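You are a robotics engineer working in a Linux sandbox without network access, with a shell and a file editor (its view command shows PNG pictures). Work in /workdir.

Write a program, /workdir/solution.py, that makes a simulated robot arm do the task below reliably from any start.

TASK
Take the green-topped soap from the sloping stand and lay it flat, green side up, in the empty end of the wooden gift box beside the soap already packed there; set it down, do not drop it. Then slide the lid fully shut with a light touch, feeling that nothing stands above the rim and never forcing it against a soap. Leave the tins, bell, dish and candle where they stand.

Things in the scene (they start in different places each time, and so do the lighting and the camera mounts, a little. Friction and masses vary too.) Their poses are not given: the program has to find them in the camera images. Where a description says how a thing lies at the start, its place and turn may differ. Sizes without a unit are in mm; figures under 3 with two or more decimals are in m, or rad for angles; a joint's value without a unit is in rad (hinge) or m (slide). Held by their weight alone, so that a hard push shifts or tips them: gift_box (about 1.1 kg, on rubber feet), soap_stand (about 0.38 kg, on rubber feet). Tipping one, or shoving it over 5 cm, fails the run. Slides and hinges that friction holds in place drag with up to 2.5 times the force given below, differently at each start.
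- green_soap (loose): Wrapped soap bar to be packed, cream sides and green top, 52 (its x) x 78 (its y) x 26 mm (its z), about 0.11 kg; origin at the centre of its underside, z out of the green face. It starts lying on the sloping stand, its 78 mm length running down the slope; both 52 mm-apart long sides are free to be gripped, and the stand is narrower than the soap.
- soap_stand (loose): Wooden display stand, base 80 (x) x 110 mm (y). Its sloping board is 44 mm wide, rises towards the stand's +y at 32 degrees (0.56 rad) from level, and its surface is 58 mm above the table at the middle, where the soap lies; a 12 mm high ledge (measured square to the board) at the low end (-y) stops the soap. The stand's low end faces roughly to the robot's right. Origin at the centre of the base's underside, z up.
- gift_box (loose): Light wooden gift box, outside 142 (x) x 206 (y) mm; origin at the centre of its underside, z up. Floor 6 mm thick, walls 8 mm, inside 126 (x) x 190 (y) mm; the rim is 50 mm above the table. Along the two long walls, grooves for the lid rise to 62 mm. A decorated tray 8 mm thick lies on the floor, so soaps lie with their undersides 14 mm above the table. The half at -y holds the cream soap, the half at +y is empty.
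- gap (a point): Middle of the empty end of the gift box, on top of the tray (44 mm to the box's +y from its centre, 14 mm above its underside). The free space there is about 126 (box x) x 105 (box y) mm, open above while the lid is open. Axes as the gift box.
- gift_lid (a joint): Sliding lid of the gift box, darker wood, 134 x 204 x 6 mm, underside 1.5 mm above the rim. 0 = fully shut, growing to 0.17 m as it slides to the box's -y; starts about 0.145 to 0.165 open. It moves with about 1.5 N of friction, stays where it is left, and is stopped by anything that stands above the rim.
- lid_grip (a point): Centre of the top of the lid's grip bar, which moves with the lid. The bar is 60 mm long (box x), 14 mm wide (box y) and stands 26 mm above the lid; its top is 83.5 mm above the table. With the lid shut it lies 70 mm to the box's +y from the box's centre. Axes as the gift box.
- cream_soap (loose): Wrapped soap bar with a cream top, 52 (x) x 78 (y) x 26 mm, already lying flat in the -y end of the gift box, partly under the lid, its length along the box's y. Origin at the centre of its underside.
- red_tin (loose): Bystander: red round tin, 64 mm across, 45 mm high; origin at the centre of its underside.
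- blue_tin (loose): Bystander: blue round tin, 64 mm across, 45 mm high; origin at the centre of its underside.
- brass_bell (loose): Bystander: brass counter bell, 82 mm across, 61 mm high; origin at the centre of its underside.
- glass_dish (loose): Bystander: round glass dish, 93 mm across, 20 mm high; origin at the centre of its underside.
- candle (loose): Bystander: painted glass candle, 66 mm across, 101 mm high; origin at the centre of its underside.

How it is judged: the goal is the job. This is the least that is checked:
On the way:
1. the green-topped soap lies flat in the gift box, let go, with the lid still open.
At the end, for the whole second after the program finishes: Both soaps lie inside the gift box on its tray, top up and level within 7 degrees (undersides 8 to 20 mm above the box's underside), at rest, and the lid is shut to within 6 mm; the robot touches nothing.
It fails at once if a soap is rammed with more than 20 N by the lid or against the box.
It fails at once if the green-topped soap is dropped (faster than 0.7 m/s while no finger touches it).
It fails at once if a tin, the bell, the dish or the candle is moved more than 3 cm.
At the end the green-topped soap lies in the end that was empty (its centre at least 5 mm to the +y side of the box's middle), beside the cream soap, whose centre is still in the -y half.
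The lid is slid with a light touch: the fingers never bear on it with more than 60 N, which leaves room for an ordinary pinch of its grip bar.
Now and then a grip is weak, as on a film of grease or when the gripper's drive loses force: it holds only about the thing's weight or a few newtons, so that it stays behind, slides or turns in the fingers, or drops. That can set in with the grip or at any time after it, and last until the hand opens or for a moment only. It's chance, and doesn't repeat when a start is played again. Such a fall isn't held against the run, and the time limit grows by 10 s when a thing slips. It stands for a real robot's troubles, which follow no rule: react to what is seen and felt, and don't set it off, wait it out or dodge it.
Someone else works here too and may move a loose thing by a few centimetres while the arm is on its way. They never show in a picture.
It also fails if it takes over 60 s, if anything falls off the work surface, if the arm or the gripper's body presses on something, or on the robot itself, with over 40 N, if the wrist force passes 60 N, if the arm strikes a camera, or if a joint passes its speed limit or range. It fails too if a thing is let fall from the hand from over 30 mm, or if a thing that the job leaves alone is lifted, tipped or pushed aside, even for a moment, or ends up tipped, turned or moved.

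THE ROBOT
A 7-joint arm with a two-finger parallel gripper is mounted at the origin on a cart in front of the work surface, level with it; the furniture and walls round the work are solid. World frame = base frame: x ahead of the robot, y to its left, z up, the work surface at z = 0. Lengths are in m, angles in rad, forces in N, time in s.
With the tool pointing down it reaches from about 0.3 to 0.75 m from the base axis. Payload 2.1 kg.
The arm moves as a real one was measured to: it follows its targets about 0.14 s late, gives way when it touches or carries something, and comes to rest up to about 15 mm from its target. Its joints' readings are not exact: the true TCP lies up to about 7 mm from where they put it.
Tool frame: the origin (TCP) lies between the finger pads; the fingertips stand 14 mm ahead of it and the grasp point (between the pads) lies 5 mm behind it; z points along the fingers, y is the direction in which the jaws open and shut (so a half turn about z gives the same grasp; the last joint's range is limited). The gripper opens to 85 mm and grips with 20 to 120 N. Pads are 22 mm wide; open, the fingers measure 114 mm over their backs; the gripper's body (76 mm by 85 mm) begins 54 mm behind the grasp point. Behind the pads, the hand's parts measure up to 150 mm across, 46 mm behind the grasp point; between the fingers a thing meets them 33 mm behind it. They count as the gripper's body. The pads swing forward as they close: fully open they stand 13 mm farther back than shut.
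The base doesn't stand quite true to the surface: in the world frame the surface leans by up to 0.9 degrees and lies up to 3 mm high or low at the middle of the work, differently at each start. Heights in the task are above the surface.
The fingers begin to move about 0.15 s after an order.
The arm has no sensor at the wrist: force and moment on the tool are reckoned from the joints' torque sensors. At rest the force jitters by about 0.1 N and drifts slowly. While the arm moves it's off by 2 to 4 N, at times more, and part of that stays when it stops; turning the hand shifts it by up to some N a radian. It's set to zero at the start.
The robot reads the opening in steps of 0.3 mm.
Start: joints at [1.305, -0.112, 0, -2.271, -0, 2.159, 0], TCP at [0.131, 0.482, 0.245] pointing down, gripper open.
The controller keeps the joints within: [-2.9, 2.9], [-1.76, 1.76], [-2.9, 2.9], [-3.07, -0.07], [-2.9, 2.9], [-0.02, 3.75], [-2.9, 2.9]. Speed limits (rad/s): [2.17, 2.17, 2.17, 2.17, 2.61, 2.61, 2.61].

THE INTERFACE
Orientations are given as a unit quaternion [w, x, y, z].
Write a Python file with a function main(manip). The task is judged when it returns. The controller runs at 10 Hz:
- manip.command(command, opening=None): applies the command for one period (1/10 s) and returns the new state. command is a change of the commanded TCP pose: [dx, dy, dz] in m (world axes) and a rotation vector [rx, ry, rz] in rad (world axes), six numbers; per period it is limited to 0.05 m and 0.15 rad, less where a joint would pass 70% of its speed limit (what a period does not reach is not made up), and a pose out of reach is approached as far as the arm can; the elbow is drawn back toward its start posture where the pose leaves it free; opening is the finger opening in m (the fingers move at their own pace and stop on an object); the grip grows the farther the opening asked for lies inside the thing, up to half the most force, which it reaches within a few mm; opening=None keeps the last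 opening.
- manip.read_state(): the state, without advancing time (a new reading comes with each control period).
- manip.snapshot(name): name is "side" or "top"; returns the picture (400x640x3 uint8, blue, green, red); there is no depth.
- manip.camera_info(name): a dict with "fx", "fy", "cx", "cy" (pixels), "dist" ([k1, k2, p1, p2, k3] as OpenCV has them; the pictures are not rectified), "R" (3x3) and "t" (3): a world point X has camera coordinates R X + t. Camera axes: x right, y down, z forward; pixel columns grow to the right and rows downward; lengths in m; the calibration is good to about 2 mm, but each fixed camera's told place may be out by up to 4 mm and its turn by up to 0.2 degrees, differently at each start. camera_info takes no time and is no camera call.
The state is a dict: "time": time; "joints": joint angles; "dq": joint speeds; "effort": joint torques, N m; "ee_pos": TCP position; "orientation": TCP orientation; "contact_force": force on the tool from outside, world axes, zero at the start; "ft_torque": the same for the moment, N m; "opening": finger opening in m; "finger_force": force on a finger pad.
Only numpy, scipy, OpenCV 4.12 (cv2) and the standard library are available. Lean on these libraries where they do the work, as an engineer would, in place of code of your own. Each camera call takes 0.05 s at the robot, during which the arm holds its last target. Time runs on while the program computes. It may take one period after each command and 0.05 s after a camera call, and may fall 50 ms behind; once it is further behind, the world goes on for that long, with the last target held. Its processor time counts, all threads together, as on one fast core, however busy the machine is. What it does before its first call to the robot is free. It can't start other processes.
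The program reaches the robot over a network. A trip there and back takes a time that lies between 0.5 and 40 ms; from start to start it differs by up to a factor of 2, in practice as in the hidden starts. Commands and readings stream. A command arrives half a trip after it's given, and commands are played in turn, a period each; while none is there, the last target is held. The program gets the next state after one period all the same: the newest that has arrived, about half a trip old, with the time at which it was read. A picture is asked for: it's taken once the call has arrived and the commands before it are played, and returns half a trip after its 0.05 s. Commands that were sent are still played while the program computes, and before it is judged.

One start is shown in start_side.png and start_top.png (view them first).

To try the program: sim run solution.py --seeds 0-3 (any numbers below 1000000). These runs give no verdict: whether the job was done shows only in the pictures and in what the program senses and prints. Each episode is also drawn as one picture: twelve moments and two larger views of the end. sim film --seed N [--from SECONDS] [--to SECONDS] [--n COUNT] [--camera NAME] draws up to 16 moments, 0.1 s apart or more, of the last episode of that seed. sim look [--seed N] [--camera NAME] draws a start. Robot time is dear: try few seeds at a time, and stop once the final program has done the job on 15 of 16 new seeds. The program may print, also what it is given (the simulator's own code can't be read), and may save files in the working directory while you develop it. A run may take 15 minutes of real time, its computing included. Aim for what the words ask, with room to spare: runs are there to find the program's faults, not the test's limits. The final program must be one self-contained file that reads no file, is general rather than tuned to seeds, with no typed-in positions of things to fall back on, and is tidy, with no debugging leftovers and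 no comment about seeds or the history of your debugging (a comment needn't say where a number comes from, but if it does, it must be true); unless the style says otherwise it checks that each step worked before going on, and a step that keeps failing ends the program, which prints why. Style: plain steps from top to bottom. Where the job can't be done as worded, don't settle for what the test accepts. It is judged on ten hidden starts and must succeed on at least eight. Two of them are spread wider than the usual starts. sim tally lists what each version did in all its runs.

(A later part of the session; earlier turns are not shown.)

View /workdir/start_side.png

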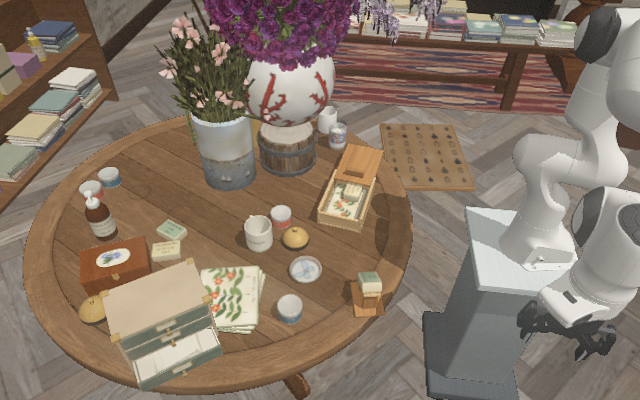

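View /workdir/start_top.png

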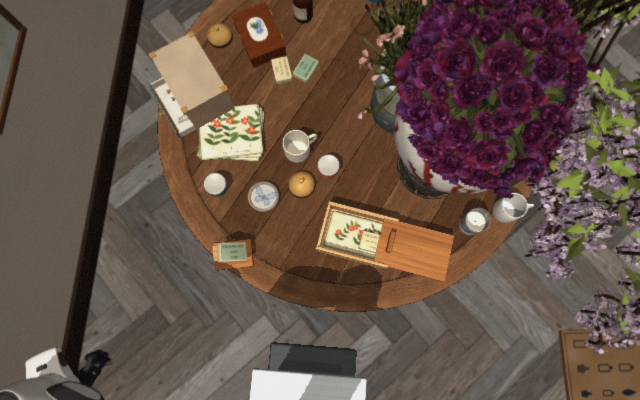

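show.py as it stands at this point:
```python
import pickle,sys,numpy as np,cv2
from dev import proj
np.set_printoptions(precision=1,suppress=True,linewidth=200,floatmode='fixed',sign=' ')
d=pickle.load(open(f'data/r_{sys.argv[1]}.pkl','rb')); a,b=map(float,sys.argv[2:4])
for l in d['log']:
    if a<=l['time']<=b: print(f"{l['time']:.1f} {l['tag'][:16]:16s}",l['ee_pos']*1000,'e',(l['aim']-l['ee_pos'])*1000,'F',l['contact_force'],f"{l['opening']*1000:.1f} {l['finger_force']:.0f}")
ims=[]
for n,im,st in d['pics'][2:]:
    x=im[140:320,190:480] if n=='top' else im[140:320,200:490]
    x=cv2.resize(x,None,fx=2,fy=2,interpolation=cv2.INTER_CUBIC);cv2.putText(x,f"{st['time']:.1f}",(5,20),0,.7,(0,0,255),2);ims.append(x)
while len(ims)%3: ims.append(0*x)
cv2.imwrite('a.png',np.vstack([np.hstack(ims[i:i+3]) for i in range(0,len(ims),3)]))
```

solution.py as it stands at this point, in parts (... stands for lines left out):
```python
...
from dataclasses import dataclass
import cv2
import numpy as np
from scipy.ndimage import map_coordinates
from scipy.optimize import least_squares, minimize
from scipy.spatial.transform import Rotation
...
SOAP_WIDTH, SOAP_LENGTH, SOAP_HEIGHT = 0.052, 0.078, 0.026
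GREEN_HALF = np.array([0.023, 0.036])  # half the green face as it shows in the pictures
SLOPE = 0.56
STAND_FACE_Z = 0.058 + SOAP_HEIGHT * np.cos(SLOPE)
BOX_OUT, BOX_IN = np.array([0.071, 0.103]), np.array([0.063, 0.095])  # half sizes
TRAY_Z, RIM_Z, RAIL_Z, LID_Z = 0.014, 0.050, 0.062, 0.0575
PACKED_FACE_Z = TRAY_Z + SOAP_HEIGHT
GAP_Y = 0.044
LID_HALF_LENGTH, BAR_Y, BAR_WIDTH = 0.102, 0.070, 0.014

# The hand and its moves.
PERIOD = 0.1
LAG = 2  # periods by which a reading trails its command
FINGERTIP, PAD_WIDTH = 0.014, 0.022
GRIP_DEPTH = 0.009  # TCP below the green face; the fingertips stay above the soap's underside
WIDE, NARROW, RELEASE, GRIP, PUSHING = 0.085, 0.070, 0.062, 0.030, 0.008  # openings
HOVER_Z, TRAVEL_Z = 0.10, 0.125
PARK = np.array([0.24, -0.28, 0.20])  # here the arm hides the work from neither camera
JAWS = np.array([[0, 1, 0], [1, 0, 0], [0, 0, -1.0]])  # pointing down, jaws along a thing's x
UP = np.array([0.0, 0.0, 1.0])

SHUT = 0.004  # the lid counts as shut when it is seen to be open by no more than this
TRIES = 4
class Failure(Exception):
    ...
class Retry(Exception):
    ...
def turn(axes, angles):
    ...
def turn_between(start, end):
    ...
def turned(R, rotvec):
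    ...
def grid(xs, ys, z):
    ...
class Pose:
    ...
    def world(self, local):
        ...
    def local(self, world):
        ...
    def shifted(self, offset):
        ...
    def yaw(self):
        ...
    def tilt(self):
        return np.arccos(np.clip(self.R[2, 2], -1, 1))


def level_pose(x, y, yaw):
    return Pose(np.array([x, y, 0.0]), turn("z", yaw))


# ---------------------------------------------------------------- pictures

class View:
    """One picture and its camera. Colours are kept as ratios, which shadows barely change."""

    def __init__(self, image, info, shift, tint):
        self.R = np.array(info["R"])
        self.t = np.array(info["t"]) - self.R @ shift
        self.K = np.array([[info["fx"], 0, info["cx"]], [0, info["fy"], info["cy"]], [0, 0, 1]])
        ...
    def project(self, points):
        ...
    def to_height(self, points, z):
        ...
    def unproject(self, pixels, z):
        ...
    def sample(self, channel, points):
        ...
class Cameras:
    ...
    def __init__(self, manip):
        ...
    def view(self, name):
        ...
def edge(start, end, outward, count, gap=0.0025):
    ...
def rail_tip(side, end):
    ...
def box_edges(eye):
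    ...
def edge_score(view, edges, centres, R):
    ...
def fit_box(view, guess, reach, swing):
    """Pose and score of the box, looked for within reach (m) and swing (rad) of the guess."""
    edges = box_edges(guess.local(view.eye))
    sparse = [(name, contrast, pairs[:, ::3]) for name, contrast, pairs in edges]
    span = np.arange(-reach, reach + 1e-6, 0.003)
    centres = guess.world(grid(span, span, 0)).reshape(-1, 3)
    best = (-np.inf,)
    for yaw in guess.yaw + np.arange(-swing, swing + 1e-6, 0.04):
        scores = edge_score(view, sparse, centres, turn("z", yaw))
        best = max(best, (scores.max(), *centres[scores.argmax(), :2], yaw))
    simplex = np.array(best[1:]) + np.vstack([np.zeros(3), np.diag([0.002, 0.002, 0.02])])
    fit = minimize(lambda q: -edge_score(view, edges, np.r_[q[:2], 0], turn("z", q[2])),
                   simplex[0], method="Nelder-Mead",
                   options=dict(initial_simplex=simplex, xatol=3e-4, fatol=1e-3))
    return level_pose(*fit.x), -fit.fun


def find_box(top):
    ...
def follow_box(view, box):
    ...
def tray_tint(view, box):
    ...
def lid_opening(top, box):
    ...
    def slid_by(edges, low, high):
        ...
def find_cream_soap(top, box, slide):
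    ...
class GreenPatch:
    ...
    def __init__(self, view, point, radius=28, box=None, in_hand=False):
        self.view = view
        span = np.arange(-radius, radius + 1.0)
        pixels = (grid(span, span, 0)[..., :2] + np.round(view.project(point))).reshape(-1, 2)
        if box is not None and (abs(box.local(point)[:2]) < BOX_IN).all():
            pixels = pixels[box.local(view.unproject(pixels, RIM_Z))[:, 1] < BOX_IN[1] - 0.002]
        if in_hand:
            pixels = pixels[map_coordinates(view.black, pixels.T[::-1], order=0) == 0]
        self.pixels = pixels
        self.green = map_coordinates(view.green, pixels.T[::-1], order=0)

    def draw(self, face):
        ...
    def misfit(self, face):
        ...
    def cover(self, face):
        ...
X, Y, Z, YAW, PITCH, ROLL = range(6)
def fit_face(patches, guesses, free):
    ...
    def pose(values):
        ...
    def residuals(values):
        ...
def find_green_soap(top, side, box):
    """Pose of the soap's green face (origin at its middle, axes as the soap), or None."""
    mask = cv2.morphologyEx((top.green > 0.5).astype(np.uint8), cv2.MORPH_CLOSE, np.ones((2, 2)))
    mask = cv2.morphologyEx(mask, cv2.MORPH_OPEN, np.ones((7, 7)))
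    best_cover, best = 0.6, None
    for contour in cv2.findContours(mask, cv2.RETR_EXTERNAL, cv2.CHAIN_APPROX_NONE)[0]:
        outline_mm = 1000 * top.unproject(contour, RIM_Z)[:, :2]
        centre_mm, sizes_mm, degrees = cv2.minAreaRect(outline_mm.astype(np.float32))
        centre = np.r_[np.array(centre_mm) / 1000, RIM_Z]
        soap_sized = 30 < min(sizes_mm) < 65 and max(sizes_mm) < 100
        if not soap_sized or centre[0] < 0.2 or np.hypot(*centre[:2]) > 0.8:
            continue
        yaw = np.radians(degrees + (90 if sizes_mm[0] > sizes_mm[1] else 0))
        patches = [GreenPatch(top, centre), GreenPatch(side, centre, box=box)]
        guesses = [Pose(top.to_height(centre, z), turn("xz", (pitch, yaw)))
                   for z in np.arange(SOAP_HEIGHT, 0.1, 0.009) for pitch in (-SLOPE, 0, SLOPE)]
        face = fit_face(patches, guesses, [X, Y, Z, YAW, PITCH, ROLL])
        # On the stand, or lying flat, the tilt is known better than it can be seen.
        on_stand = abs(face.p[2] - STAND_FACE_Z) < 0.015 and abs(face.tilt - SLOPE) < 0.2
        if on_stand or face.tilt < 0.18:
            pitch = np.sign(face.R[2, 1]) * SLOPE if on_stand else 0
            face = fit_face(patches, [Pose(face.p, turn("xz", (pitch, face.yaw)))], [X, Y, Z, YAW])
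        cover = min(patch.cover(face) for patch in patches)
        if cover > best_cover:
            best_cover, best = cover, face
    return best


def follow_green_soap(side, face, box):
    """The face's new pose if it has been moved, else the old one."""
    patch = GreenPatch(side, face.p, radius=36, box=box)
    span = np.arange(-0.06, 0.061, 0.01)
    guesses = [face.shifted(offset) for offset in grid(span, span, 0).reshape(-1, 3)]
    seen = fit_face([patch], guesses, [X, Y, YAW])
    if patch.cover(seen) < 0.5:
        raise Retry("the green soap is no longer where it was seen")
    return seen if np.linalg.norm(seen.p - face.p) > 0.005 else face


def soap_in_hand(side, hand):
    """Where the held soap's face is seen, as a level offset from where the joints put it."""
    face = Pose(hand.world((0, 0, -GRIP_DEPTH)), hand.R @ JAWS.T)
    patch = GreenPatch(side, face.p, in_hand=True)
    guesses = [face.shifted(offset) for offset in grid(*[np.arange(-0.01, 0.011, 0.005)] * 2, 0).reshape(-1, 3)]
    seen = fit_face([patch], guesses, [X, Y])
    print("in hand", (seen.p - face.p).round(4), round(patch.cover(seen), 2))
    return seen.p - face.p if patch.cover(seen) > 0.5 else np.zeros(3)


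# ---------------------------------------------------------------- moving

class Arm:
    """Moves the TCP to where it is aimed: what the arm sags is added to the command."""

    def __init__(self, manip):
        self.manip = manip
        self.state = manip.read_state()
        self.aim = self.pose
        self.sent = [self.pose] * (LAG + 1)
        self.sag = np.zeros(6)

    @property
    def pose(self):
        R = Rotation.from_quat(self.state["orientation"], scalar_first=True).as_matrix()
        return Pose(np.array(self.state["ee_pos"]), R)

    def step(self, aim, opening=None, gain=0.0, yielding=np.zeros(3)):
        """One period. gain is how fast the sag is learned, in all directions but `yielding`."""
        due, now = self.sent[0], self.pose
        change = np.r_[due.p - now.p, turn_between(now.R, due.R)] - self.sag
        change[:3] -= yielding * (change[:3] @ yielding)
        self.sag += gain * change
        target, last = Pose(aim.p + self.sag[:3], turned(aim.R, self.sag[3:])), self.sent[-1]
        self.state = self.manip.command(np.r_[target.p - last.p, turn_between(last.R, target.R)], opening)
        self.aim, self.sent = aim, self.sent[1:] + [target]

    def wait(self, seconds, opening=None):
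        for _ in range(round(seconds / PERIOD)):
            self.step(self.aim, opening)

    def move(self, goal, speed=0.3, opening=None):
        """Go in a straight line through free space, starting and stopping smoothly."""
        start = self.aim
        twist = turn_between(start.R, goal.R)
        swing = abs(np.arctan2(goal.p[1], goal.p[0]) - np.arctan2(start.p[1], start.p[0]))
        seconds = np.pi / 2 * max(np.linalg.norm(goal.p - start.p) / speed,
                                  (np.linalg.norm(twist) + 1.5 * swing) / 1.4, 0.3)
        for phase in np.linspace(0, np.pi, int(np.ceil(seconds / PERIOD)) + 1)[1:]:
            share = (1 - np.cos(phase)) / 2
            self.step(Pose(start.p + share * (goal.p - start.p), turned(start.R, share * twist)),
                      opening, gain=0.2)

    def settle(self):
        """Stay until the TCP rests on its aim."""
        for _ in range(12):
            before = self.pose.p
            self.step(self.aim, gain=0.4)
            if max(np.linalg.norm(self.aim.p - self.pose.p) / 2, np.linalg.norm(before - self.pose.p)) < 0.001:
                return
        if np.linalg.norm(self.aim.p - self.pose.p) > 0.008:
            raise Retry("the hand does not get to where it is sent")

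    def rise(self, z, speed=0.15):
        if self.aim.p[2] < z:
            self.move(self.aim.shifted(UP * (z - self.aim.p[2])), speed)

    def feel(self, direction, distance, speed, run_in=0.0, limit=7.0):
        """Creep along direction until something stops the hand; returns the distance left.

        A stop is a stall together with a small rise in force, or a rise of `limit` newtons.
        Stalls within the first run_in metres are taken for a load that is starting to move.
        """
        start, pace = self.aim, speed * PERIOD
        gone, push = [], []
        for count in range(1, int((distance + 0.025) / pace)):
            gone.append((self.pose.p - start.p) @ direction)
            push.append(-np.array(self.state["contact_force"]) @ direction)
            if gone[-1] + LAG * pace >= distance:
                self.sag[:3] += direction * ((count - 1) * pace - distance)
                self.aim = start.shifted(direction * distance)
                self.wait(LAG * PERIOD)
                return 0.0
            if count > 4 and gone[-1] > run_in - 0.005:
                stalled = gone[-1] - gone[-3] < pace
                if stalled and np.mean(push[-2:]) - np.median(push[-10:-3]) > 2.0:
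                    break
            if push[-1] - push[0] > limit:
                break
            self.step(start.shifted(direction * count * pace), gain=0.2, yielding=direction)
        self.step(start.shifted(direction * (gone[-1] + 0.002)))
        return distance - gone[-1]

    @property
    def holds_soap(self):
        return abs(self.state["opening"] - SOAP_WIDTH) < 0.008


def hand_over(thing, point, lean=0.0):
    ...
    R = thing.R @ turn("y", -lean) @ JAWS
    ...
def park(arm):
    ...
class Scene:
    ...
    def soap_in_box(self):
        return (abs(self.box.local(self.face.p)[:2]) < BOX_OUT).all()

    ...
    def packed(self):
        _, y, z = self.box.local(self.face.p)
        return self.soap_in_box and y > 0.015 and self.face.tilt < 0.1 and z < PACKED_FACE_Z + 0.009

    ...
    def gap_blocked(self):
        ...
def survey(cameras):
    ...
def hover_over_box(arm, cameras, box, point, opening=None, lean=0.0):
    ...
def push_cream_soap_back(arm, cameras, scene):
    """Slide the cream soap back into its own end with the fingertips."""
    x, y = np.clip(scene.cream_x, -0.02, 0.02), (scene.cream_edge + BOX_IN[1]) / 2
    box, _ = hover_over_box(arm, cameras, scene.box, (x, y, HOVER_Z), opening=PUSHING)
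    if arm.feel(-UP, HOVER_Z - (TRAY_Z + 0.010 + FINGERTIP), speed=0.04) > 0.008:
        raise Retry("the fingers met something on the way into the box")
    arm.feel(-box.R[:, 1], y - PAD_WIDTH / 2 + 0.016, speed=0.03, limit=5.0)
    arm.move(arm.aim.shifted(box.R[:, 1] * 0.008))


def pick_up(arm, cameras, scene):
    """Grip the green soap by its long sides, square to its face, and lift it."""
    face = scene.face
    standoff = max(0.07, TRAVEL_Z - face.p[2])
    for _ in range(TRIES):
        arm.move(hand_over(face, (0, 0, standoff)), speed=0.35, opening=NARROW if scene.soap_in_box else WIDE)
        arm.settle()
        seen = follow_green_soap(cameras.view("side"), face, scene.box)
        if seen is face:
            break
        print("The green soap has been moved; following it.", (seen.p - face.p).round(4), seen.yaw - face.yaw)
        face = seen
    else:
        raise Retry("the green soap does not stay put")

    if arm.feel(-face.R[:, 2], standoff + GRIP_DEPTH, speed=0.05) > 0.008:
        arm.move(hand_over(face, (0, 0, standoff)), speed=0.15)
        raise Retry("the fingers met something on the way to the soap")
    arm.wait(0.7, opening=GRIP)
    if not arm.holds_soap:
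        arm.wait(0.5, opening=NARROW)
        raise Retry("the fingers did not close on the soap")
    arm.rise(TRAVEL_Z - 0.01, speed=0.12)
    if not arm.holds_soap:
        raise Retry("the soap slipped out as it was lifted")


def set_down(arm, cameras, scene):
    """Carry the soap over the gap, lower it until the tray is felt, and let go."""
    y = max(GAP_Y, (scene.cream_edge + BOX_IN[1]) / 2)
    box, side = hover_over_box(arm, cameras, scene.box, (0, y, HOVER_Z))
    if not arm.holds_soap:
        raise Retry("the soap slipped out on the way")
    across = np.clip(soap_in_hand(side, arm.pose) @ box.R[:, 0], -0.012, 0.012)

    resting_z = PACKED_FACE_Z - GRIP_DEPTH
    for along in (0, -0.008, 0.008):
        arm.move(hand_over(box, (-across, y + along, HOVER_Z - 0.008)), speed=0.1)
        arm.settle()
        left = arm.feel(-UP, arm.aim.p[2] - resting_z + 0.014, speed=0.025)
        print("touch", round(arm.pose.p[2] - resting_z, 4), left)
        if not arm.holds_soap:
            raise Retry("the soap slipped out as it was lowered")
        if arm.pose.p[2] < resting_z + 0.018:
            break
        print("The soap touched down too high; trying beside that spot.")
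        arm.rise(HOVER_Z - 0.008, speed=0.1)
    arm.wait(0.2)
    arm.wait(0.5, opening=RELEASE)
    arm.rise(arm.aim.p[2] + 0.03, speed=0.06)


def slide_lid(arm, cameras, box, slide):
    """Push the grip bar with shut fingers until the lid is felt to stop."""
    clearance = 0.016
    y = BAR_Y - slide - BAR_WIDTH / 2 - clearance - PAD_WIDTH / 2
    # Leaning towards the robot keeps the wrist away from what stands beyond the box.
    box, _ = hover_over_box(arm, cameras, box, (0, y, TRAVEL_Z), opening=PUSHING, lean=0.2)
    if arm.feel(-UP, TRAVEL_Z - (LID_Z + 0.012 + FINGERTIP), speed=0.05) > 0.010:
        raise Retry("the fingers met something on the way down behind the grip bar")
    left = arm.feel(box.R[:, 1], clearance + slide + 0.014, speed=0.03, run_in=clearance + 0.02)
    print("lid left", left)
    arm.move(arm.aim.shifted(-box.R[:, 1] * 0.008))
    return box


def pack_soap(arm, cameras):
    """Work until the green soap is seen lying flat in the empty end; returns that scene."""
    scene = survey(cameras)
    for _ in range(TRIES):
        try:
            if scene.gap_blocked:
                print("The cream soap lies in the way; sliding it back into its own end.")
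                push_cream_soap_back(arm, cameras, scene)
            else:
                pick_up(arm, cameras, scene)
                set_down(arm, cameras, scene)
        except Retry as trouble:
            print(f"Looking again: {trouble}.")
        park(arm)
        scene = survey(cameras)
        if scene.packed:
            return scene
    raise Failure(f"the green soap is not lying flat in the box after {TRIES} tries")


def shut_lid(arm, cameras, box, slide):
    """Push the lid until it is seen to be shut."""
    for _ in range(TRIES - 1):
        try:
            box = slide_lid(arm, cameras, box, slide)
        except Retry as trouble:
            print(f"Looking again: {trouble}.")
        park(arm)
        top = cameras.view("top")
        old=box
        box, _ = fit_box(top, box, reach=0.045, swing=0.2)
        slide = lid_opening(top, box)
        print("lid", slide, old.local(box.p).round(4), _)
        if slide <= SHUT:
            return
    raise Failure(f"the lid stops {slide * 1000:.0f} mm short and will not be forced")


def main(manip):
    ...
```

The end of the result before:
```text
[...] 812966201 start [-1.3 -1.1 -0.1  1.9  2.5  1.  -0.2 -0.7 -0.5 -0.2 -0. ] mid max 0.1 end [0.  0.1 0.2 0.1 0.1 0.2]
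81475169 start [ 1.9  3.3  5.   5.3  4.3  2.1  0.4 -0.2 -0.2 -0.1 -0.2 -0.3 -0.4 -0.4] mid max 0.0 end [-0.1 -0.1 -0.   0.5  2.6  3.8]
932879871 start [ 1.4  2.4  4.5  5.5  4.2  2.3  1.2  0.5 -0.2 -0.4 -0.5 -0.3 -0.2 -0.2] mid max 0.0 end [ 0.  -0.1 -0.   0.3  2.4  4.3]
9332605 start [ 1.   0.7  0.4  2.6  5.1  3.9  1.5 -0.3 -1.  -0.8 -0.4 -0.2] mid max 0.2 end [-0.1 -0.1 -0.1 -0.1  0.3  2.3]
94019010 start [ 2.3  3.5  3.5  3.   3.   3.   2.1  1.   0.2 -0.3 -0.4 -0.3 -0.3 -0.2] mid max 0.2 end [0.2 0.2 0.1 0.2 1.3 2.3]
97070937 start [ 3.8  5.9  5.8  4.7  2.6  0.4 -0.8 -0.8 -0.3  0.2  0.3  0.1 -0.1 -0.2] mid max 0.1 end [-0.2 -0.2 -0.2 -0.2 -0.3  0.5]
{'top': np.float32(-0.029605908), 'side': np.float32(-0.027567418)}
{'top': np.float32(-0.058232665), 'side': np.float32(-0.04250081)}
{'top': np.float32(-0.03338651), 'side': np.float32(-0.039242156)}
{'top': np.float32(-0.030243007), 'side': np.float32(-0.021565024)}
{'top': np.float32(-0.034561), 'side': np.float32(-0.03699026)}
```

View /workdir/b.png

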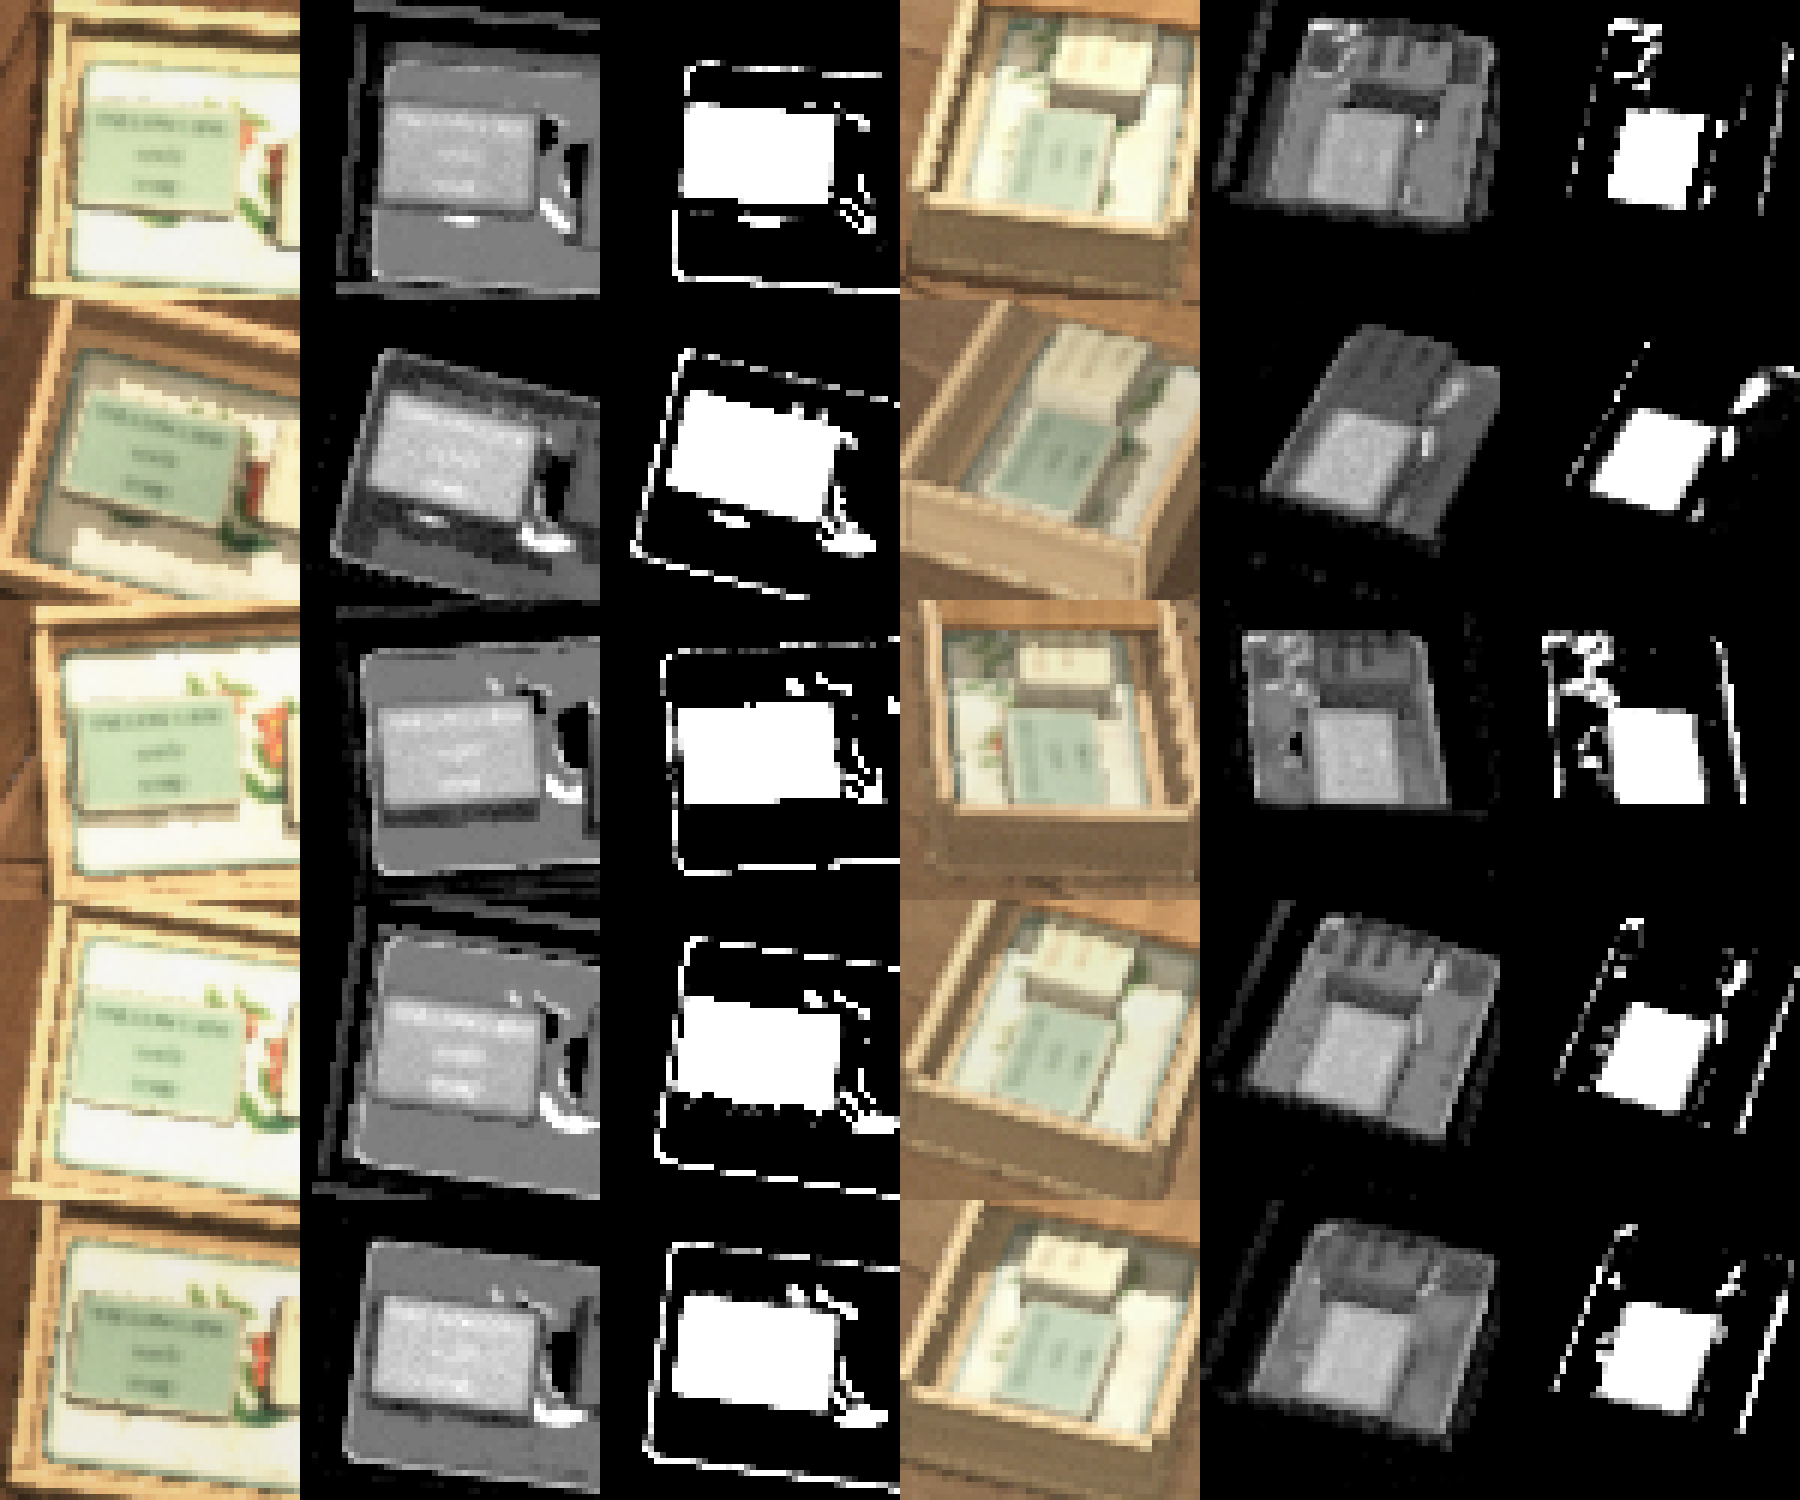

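```bash
cd /workdir; python3 - <<'E'
s=open('solution.py').read()
def rep(a,b):
    global s
    assert s.count(a)==1,a
    s=s.replace(a,b)
def between(a,b,new):
    global s
    i=s.index(a);j=s.index(b,i); s=s[:i]+new+s[j:]
rep('''        if on_stand or face.tilt < 0.18:
''','''        lowest = PACKED_FACE_Z if over_box(box, face.p) else SOAP_HEIGHT
        if on_stand or face.tilt < 0.15 or face.p[2] < lowest + 0.007:
''')
rep("if box is not None and (abs(box.local(point)[:2]) < BOX_IN).all():","if box is not None and over_box(box, point):")
rep('''

# ---------------------------------------------------------------- pictures''','''

def over_box(box, point):
    return (abs(box.local(point)[:2]) < BOX_OUT).all()


def level_offsets(reach, spacing):
    span = np.arange(-reach, reach + 1e-6, spacing)
    return grid(span, span, 0).reshape(-1, 3)


# ---------------------------------------------------------------- pictures''')
rep('''    span = np.arange(-reach, reach + 1e-6, 0.003)
    centres = guess.world(grid(span, span, 0)).reshape(-1, 3)
''','''    centres = guess.world(level_offsets(reach, 0.003))
''')
rep('''    span = np.arange(-0.06, 0.061, 0.01)
    guesses = [face.shifted(offset) for offset in grid(span, span, 0).reshape(-1, 3)]
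    seen = fit_face([patch], guesses, [X, Y, YAW])
''','''    seen = fit_face([patch], [face.shifted(o) for o in level_offsets(0.06, 0.01)], [X, Y, YAW])
''')
between("def soap_in_hand","# ---------------------------------------------------------------- moving",'''def soap_in_hand(side, hand):
    """How far the held soap is off along the jaws, and whether it has slid or turned in them."""
    face = Pose(hand.world((0, 0, -GRIP_DEPTH)), hand.R @ JAWS.T)
    patch = GreenPatch(side, face.p, in_hand=True)
    seen = fit_face([patch], [face.shifted(o) for o in level_offsets(0.02, 0.005)], [X, Y])
    print("in hand", (seen.p - face.p).round(4), round(patch.cover(seen), 2))
    if patch.cover(seen) < 0.5:
        return np.zeros(3), True
    # A soap that hangs too high or too low seems to be off along the line of sight.
    jaws, sight = hand.R[:, 1], (face.p - side.eye)[:2]
    axes = np.column_stack([jaws[:2], sight / np.linalg.norm(sight)])
    across, along = np.linalg.solve(axes, (seen.p - face.p)[:2])
    return jaws * np.clip(across, -0.012, 0.012), abs(along) > 0.014


''')
rep("for _ in range(12):","for _ in range(20):")
between("    def feel(","    @property\n    def holds_soap",'''    def feel(self, direction, distance, speed, limit=7.0, run_in=None):
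        """Creep along direction until something stops the hand; returns the distance left.

        A stop is a stall together with a small rise in force, or a rise of `limit` newtons.
        When pushing a load, give run_in, the distance within which it gets up to speed: beyond
        that the arm lags so evenly that a slight slowing is the finest sign of a stop.
        """
        start, pace = self.aim, speed * PERIOD
        gone, push = [], []
        for count in range(1, int((distance + 0.025) / pace)):
            gone.append((self.pose.p - start.p) @ direction)
            push.append(-np.array(self.state["contact_force"]) @ direction)
            if gone[-1] + LAG * pace >= distance:
                self.sag[:3] += direction * ((count - 1) * pace - distance)
                self.aim = start.shifted(direction * distance)
                self.wait(LAG * PERIOD)
                return 0.0
            if count > 4:
                progress = (gone[-1] - gone[-3]) / (2 * pace)
                rise = np.mean(push[-2:]) - np.median(push[-10:-3])
                if run_in is None and progress < 0.5 and rise > 2.0:
                    break
                if run_in is not None and gone[-1] > run_in and progress < 0.82:
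                    break
            if push[-1] - push[0] > limit:
                break
            self.step(start.shifted(direction * count * pace),
                      gain=0.2 if run_in is None else 0.0, yielding=direction)
        self.step(start.shifted(direction * (gone[-1] + 0.001)))
        return distance - gone[-1]

''')
rep("return (abs(self.box.local(self.face.p)[:2]) < BOX_OUT).all()","return over_box(self.box, self.face.p)")
rep("z < PACKED_FACE_Z + 0.009","z < PACKED_FACE_Z + 0.008")
rep('''    standoff = max(0.07, TRAVEL_Z - face.p[2])
''','''    standoff = max(0.07, TRAVEL_Z - face.p[2])
    opening = NARROW if scene.soap_in_box else WIDE
''')
rep("speed=0.35, opening=NARROW if scene.soap_in_box else WIDE)","speed=0.35, opening=opening)")
rep("arm.wait(0.5, opening=NARROW)","arm.wait(0.5, opening=opening)")
between("    across = np.clip(soap_in_hand","    arm.wait(0.2)\n",'''    offset, slipped = soap_in_hand(side, arm.pose)

    resting_z = PACKED_FACE_Z - GRIP_DEPTH
    for nudge in (0, -0.008, 0.008):
        arm.rise(HOVER_Z - 0.008, speed=0.1)
        arm.move(hand_over(box, (0, y + nudge, HOVER_Z - 0.008)).shifted(-offset), speed=0.1)
        arm.settle()
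        left = arm.feel(-UP, arm.aim.p[2] - resting_z + 0.014, speed=0.025)
        print("touch", round(arm.pose.p[2] - resting_z, 4), left)
        if not arm.holds_soap:
            raise Retry("the soap slipped out as it was lowered")
        # A soap that hangs askew meets the tray early, and settles flat when it is let go.
        if arm.pose.p[2] < resting_z + (0.028 if slipped else 0.018):
            break
        print("The soap touched down on something above the tray.")
''')
rep("speed=0.03, run_in=clearance + 0.02)","speed=0.03,\n                    limit=9.0, run_in=clearance + 0.02)")
rep('''            print(f"Looking again: {trouble}.")
        park(arm)
        scene''','''            if arm.holds_soap:
                raise Failure(f"{trouble}, and the soap is still in the hand")
            print(f"Looking again: {trouble}.")
        park(arm)
        scene''')
open('solution.py','w').write(s)
E
cat > fault.txt <<'E'


_main2 = main
def main(manip):
    st = dict(phase=0, n=0, p0=None)
    class F:
        def __getattr__(s, k): return getattr(manip, k)
        def command(s, c, opening=None):
            now = manip.read_state()
            if st['phase'] == 0 and now['finger_force'] > 30: st.update(phase=1, p0=np.array(now['ee_pos']), t0=now['time'])
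            if st['phase'] == 1 and TRIGGER(np.array(now['ee_pos']) - st['p0'], now): st['phase'] = 2; print('FAULT at', now['time'], now['ee_pos'].round(3))
            if st['phase'] == 2:
                st['n'] += 1; opening = LOOSE if st['n'] <= HOLD else 0.03
                if st['n'] > HOLD: st['phase'] = 3
            return manip.command(c, opening)
    _main2(F())
E
mk(){ (cat solution.py rec.txt fault.txt; echo "TRIGGER=lambda d,s: $2"; echo "LOOSE,HOLD=$3") > $1.py; }
mk fa "d[2]>0.001" "0.056,8"; mk fb "d[1]<-0.09" "0.056,4"; mk fc "d[1]<-0.19" "0.056,4"
sim run fa.py --seeds 8; sim run fb.py --seeds 4; sim run fc.py --seeds 4
```

```text
seed 8: ran (50.25 s, 3.19 s of it while the program computed)
  peaks (forces smoothed over 0.04 s; joint_speed as a share of its limit): {'wrist_N': 7.37, 'joint_speed': 0.67}
  printed:
    survey [ 0.486 -0.078  0.   ] 0.15 0.149 [0.0315 0.3325 0.0767] [0.469 0.256 0.077] 3.12 0.56 -0.006
    FAULT at 8.2833 [0.473 0.262 0.069]
    Looking again: the soap slipped out on the way.
    survey [ 0.486 -0.078  0.   ] 0.15 0.149 [0.0403 0.3319 0.0777] [0.478 0.257 0.078] 3.07 0.56 -0.006
    in hand [-0.0079  0.0042  0.    ] 0.83
    touch 0.0021 0.015993578803666482
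    survey [ 0.486 -0.078  0.   ] 0.15 0.149 [0.0035 0.0459 0.0409] [ 0.483 -0.032  0.041] 0.16 0.0 -0.006
    lid left 0.009894169579914402
    lid 0.0010000000000000113 [0.0006 0.0015 0.    ] 0.5839163661003113
    Done: the soap is packed and the lid is shut.
    log 577589833
seed 8 drawn, picture: /workdir/pics/film_26_8.png
1 run
seed 4: ran (47.85 s, 2.9 s of it while the program computed)
  peaks (forces smoothed over 0.04 s; joint_speed as a share of its limit): {'wrist_N': 9.06, 'joint_speed': 0.64}
  printed:
    survey [ 0.441 -0.089  0.   ] -0.21 0.153 [0.0033 0.3287 0.0773] [0.514 0.231 0.077] 0.55 0.56 -0.01
    FAULT at 9.7917 [0.494 0.133 0.107]
    Looking again: the soap slipped out on the way.
    survey [ 0.441 -0.089  0.   ] -0.21 0.153 [0.0031 0.3284 0.0775] [0.514 0.231 0.078] 0.55 0.56 -0.01
    in hand [-0.0058  0.0008  0.    ] 0.93
    touch 0.0012 0.015093162786120433
    survey [ 0.441 -0.089  0.   ] -0.21 0.1535 [0.0024 0.0449 0.0402] [ 0.453 -0.046  0.04 ] 2.93 0.0 -0.01
    lid left 0.008856896596779795
    lid -0.0004999999999999909 [-0.0006  0.0033  0.    ] 0.5764046907424927
    Done: the soap is packed and the lid is shut.
    log 337112616
seed 4 drawn, picture: /workdir/pics/film_27_4.png
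1 run
seed 4: ran (30.4 s, 2.15 s of it while the program computed)
  peaks (forces smoothed over 0.04 s; joint_speed as a share of its limit): {'wrist_N': 9.01, 'joint_speed': 0.64}
  printed:
    survey [ 0.441 -0.089  0.   ] -0.21 0.153 [0.0034 0.3287 0.0775] [0.514 0.232 0.077] 0.55 0.56 -0.01
    FAULT at 10.2417 [0.465 0.027 0.104]
    Looking again: the soap slipped out on the way.
    survey [ 0.441 -0.089  0.   ] -0.21 0.1535 [-0.0127  0.0305  0.0407] [ 0.435 -0.057  0.041] 0.13 0.0 -0.01
    lid left 0.009252105585159237
    lid -0.0004999999999999909 [-0.0004  0.0026  0.    ] 0.5756133198738098
    Done: the soap is packed and the lid is shut.
    log 230272091
seed 4 drawn, picture: /workdir/pics/film_28_4.png
1 run
```

```bash
cd /workdir; python3 show.py 337112616 7.4 11; cp a.png b.png; python3 show.py 577589833 7.8 9.6
```

View /workdir/b.png

```text
7.5 wait<feel        [ 510.6  234.7   69.6] e [ 0.9  0.9  0.1] F [ 3.3 -1.5 -2.3] 84.9 0
7.6 wait<pick_up     [ 510.4  235.3   68.6] e [ 1.1  0.2  1.2] F [ 3.2 -1.4 -2.2] 84.9 0
7.7 wait<pick_up     [ 510.8  235.3   68.8] e [ 0.7  0.2  0.9] F [ 3.3 -1.7 -2.6] 82.7 0
7.8 wait<pick_up     [ 511.1  235.3   69.1] e [ 0.4  0.3  0.6] F [ 4.0 -1.3 -2.9] 69.3 0
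7.9 wait<pick_up     [ 511.6  235.3   69.4] e [-0.2  0.2  0.3] F [ 4.7 -1.1 -2.7] 54.9 0
8.0 wait<pick_up     [ 512.2  235.1   69.9] e [-0.7  0.5 -0.2] F [ 4.3  0.0 -3.3] 51.1 62
8.1 wait<pick_up     [ 511.9  235.1   69.7] e [-0.4  0.5 -0.0] F [ 4.3 -0.4 -2.6] 51.1 63
8.2 wait<pick_up     [ 511.9  235.1   69.8] e [-0.5  0.4 -0.1] F [ 4.6 -0.1 -3.3] 51.6 27
8.3 move<rise        [ 511.7  235.3   69.7] e [-0.2  0.3  3.0] F [ 4.8 -0.0 -2.4] 51.9 4
8.4 move<rise        [ 511.6  235.3   69.8] e [-0.1  0.2 11.2] F [ 5.0  0.1 -2.3] 51.9 3
8.5 move<rise        [ 511.5  235.5   70.4] e [  0.0   0.0  22.0] F [ 4.0  0.2 -3.2] 51.9 3
8.6 move<rise        [ 512.4  235.8   73.7] e [-1.0 -0.3 30.0] F [ 3.6 -1.8 -3.8] 51.9 3
8.7 move<rise        [ 513.2  236.4   81.9] e [-1.8 -0.8 30.1] F [ 3.8 -1.8 -3.1] 51.9 2
8.8 move<rise        [ 513.7  236.9   93.4] e [-2.3 -1.3 21.6] F [ 2.9 -1.2 -2.8] 51.9 3
8.9 move<hover_over_ [ 514.4  236.9  104.3] e [-3.3 -3.1 10.6] F [ 4.6 -0.7 -0.9] 47.5 0
9.0 move<hover_over_ [ 515.6  236.1  111.6] e [-5.6 -7.5  3.0] F [ 3.4 -0.2 -2.6] 31.9 0
9.1 move<hover_over_ [ 516.6  233.6  114.3] e [ -8.5 -13.5  -0.1] F [ 4.1 -1.0 -1.6] 30.0 0
9.2 move<hover_over_ [ 514.9  228.7  113.8] e [ -9.2 -20.0  -0.3] F [ 3.5  0.4 -1.4] 30.0 0
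9.3 move<hover_over_ [ 512.2  220.1  112.0] e [ -9.6 -25.8   0.8] F [ 3.5 -0.7 -1.7] 30.0 0
9.4 move<hover_over_ [ 510.0  207.5  109.9] e [-11.1 -30.1   2.0] F [ 4.0  1.0 -1.0] 30.0 0
9.5 move<hover_over_ [ 507.4  191.6  108.2] e [-12.6 -33.0   2.7] F [ 3.0 -0.0 -1.5] 30.0 0
9.6 move<hover_over_ [ 504.0  173.5  107.4] e [-13.6 -35.3   2.4] F [ 2.9 -0.0 -0.5] 30.0 0
9.7 move<hover_over_ [ 499.6  153.6  107.3] e [-13.8 -36.9   1.4] F [ 2.5 -0.2 -1.4] 30.0 0
9.8 move<hover_over_ [ 494.4  132.6  107.4] e [-13.4 -37.9   0.1] F [ 3.8 -1.2 -0.5] 30.0 0
9.9 move<hover_over_ [ 488.5  110.9  107.3] e [-12.3 -38.2  -1.0] F [ 2.5 -0.1 -0.9] 30.0 0
10.0 move<hover_over_ [ 482.5   88.8  107.0] e [-10.9 -37.6  -1.8] F [ 1.9 -0.2 -0.8] 32.5 0
10.1 move<hover_over_ [ 476.3   67.2  106.3] e [ -9.2 -36.4  -2.2] F [ 2.3 -0.5 -0.3] 47.0 0
10.2 move<hover_over_ [ 470.6   46.4  105.4] e [ -7.5 -34.5  -2.4] F [ 1.7  1.5 -0.1] 56.0 0
10.3 move<hover_over_ [ 465.2   27.2  104.5] e [ -5.8 -32.1  -2.3] F [ 1.7 -0.0  1.0] 56.0 0
10.4 move<hover_over_ [ 460.6    9.8  103.6] e [ -4.2 -29.1  -2.2] F [ 1.7 -0.7 -0.3] 53.5 0
10.5 move<hover_over_ [456.6  -5.3 102.8] e [ -2.8 -25.5  -2.0] F [ 1.2  0.5  0.6] 39.0 0
10.6 move<hover_over_ [453.5 -17.9 102.1] e [ -1.4 -21.4  -1.7] F [ 1.3  1.2  0.9] 30.0 0
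10.7 move<hover_over_ [451.1 -27.6 101.4] e [ -0.2 -16.8  -1.3] F [ 0.8  1.1 -0.1] 30.0 0
10.8 move<hover_over_ [449.6 -34.4 101.0] e [  0.9 -11.7  -1.0] F [ 1.3  0.5 -0.6] 30.0 0
10.9 settle<hover_ove [448.9 -38.1 100.7] e [ 1.6 -8.0 -0.7] F [ 1.1  2.7  0.8] 30.0 0
11.0 settle<hover_ove [449.0 -40.1 100.6] e [ 1.5 -6.0 -0.6] F [ 1.4  2.0 -0.1] 30.0 0
7.9 wait<pick_up     [ 471.6  261.0   67.0] e [-2.5 -0.2  2.0] F [ 0.5 -0.8 -2.4] 51.1 63
8.0 move<rise        [ 471.8  261.1   67.2] e [-2.7 -0.4  4.2] F [ 0.7 -0.8 -2.1] 51.1 63
8.1 move<rise        [ 471.9  261.2   67.3] e [-2.8 -0.5 10.4] F [ 0.4 -1.7 -1.8] 51.1 63
8.2 move<rise        [ 472.2  261.4   67.6] e [-3.1 -0.7 19.3] F [ 0.6 -1.4 -3.4] 51.1 62
8.3 move<rise        [ 473.2  261.9   69.3] e [-4.1 -1.2 27.8] F [ 0.9 -0.0 -5.6] 51.1 62
8.4 move<rise        [ 475.2  262.0   74.8] e [-6.1 -1.3 31.5] F [ 1.2  0.1 -5.8] 51.1 62
8.5 move<rise        [ 478.1  262.9   84.5] e [-9.0 -2.2 28.2] F [ 0.3  0.6 -4.0] 53.5 0
8.6 move<rise        [ 480.6  264.9   96.8] e [-11.5  -4.2  18.2] F [ 1.3 -1.2 -4.0] 56.0 0
8.7 move<hover_over_ [ 481.9  266.2  107.4] e [-12.7  -8.0   7.4] F [ 2.3  0.9 -3.3] 56.0 0
8.8 move<hover_over_ [ 480.9  264.6  113.1] e [-11.5 -13.8   1.4] F [ 1.3  1.1 -3.1] 56.0 0
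8.9 move<hover_over_ [ 478.7  259.1  113.9] e [ -8.8 -20.4  -0.0] F [ 1.9  2.0 -3.5] 56.0 0
9.0 move<hover_over_ [ 476.6  249.6  112.3] e [ -6.0 -27.3   0.8] F [ 2.9  1.1 -2.9] 56.0 0
9.1 move<hover_over_ [ 475.4  235.9  110.0] e [ -4.2 -33.7   2.0] F [ 1.8  1.4 -2.6] 56.0 0
9.2 move<hover_over_ [ 475.5  217.8  108.4] e [ -3.4 -38.6   2.4] F [ 1.2  0.7 -2.1] 56.0 0
9.3 move<hover_over_ [ 476.2  196.0  107.6] e [ -3.2 -42.2   2.0] F [ 1.7  2.3 -2.1] 53.5 0
9.4 move<hover_over_ [ 476.9  171.6  107.3] e [ -2.9 -44.5   0.9] F [ 2.1  1.3 -2.0] 39.0 0
9.5 move<hover_over_ [ 477.4  145.7  107.3] e [ -2.4 -45.7  -0.5] F [ 1.3  1.6 -2.3] 30.0 0
9.6 move<hover_over_ [ 477.5  119.1  107.1] e [ -1.5 -45.8  -1.7] F [ 2.7  0.6 -1.2] 30.0 0
```

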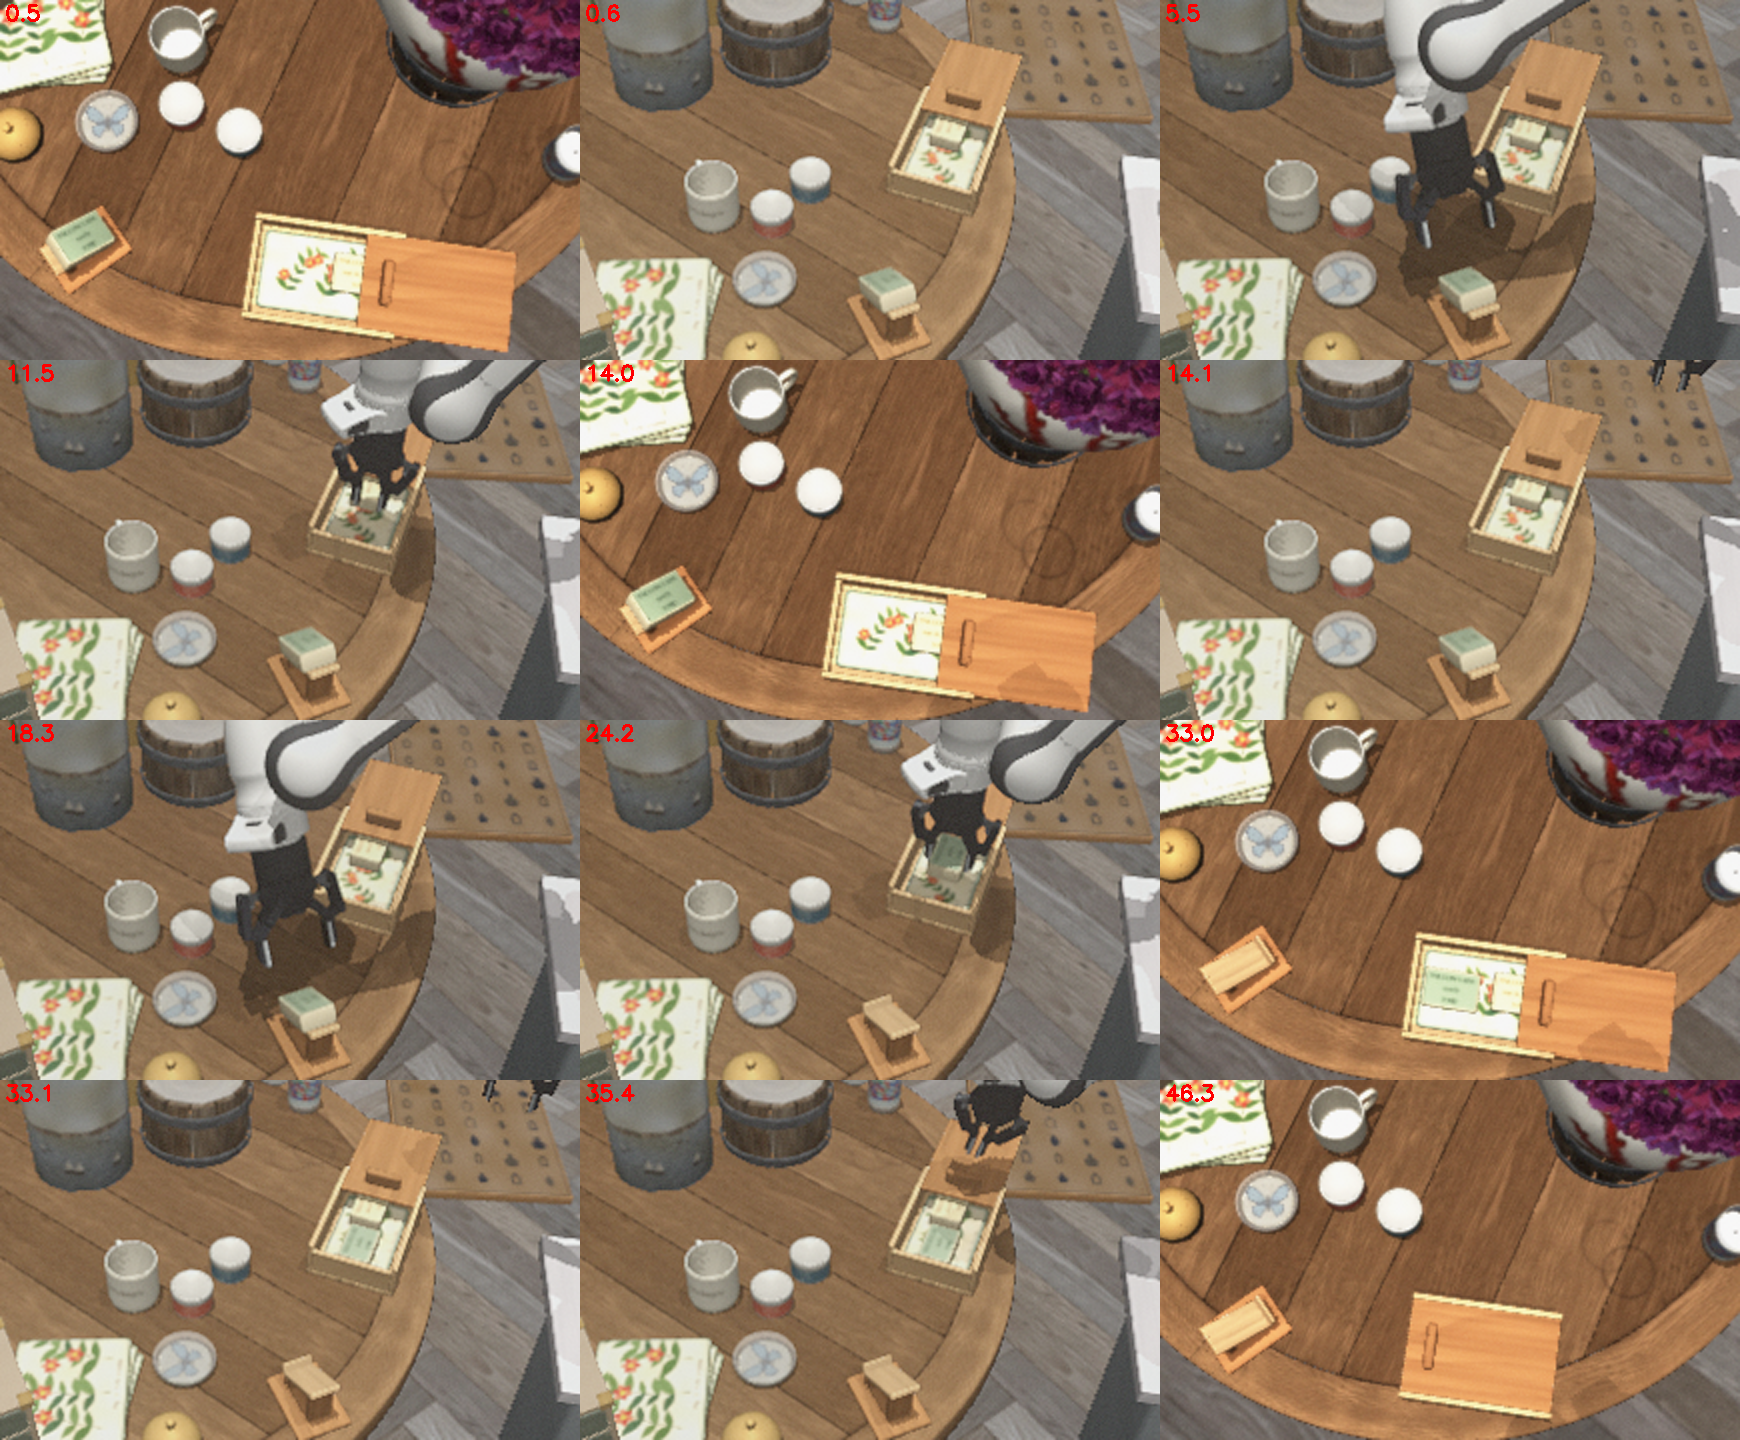

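```bash
cd /workdir; python3 - <<'E'
s=open('solution.py').read()
i=s.index("    arm.wait(0.7, opening=GRIP)");j=s.index("def set_down")
s=s[:i]+'''    for _ in range(TRIES - 1):
        arm.wait(0.7, opening=GRIP)
        if arm.holds_soap and arm.state["finger_force"] > FIRM:
            break
        print("The grip does not feel firm; letting go.")
        arm.wait(0.5, opening=opening)
    else:
        raise Retry("the fingers get no firm hold of the soap")
    arm.rise(TRAVEL_Z - 0.01, speed=0.12)
    arm.wait(LAG * PERIOD)
    if not arm.holds_soap:
        raise Retry("the soap slipped out as it was lifted")


'''+s[j:]
s=s.replace("HOVER_Z, TRAVEL_Z =","FIRM = 20.0  # least pad force, in N, with which the soap is lifted\nHOVER_Z, TRAVEL_Z =")
open('solution.py','w').write(s)
E
mk(){ (cat solution.py rec.txt fault.txt; echo "TRIGGER=lambda d,s: $2"; echo "LOOSE,HOLD=$3") > $1.py; }
mk fb "d[1]<-0.055" "0.056,4"; mk fc "d[1]<-0.135" "0.056,4"
sim run fb.py --seeds 4; sim run fc.py --seeds 4; sim run fc.py --seeds 6
```

```text
seed 4: ran (48.83 s, 3.48 s of it while the program computed)
  peaks (forces smoothed over 0.04 s; joint_speed as a share of its limit): {'wrist_N': 16.62, 'joint_speed': 0.64}
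  printed:
    survey [ 0.441 -0.089  0.   ] -0.21 0.153 [0.0034 0.3288 0.0775] [0.514 0.232 0.077] 0.55 0.56 -0.01
    FAULT at 10.0667 [0.504 0.174 0.108]
    Looking again: the soap slipped out on the way.
    survey [ 0.441 -0.089  0.   ] -0.21 0.153 [-0.0117  0.1921  0.0259] [0.47  0.101 0.026] 0.51 0.0 -0.01
    in hand [-0.0068 -0.0001  0.    ] 0.92
    touch 0.0016 0.015419107112331833
    survey [ 0.441 -0.089  0.   ] -0.21 0.1535 [0.0021 0.0411 0.0404] [ 0.452 -0.049  0.04 ] 2.92 0.0 -0.01
    lid left 0.008754879386105668
    lid -0.0004999999999999909 [-0.0005  0.0036  0.    ] 0.5771372318267822
    Done: the soap is packed and the lid is shut.
    log 548743973
seed 4 drawn, picture: /workdir/pics/film_29_4.png
1 run
seed 4: ran (16.27 s, 1.58 s of it while the program computed)
  peaks (forces smoothed over 0.04 s; joint_speed as a share of its limit): {'wrist_N': 6.68, 'joint_speed': 0.64}
  printed:
    survey [ 0.441 -0.089  0.   ] -0.21 0.153 [0.0034 0.3287 0.0775] [0.514 0.232 0.077] 0.55 0.56 -0.01
    FAULT at 10.1917 [0.482 0.089 0.107]
    Looking again: the soap slipped out on the way.
    Stopped: the green soap cannot be seen lying green side up within reach.
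    log 906977872
seed 4 drawn, picture: /workdir/pics/film_30_4.png
1 run
seed 6: ran (42.27 s, 3.19 s of it while the program computed)
  peaks (forces smoothed over 0.04 s; joint_speed as a share of its limit): {'wrist_N': 11.81, 'joint_speed': 0.7}
  printed:
    survey [ 0.56  -0.008  0.   ] -0.06 0.146 [-0.0321  0.266   0.0812] [0.545 0.26  0.081] 2.99 0.56 -0.012
    FAULT at 9.6667 [0.559 0.105 0.105]
    Looking again: the soap slipped out on the way.
    survey [ 0.561 -0.008  0.   ] -0.06 0.146 [-0.0083  0.0431  0.042 ] [0.555 0.036 0.042] 0.11 0.0 -0.012
    lid left 0.042556476403697474
    lid 0.03050000000000004 [-0.0001 -0.0001  0.    ] 0.6544251441955566
    lid left 0.010357976060841975
    lid 8.673617379884035e-18 [-0.0001 -0.0007  0.    ] 0.5295785069465637
    Done: the soap is packed and the lid is shut.
    log 823151027
seed 6 drawn, picture: /workdir/pics/film_31_6.png
1 run
```

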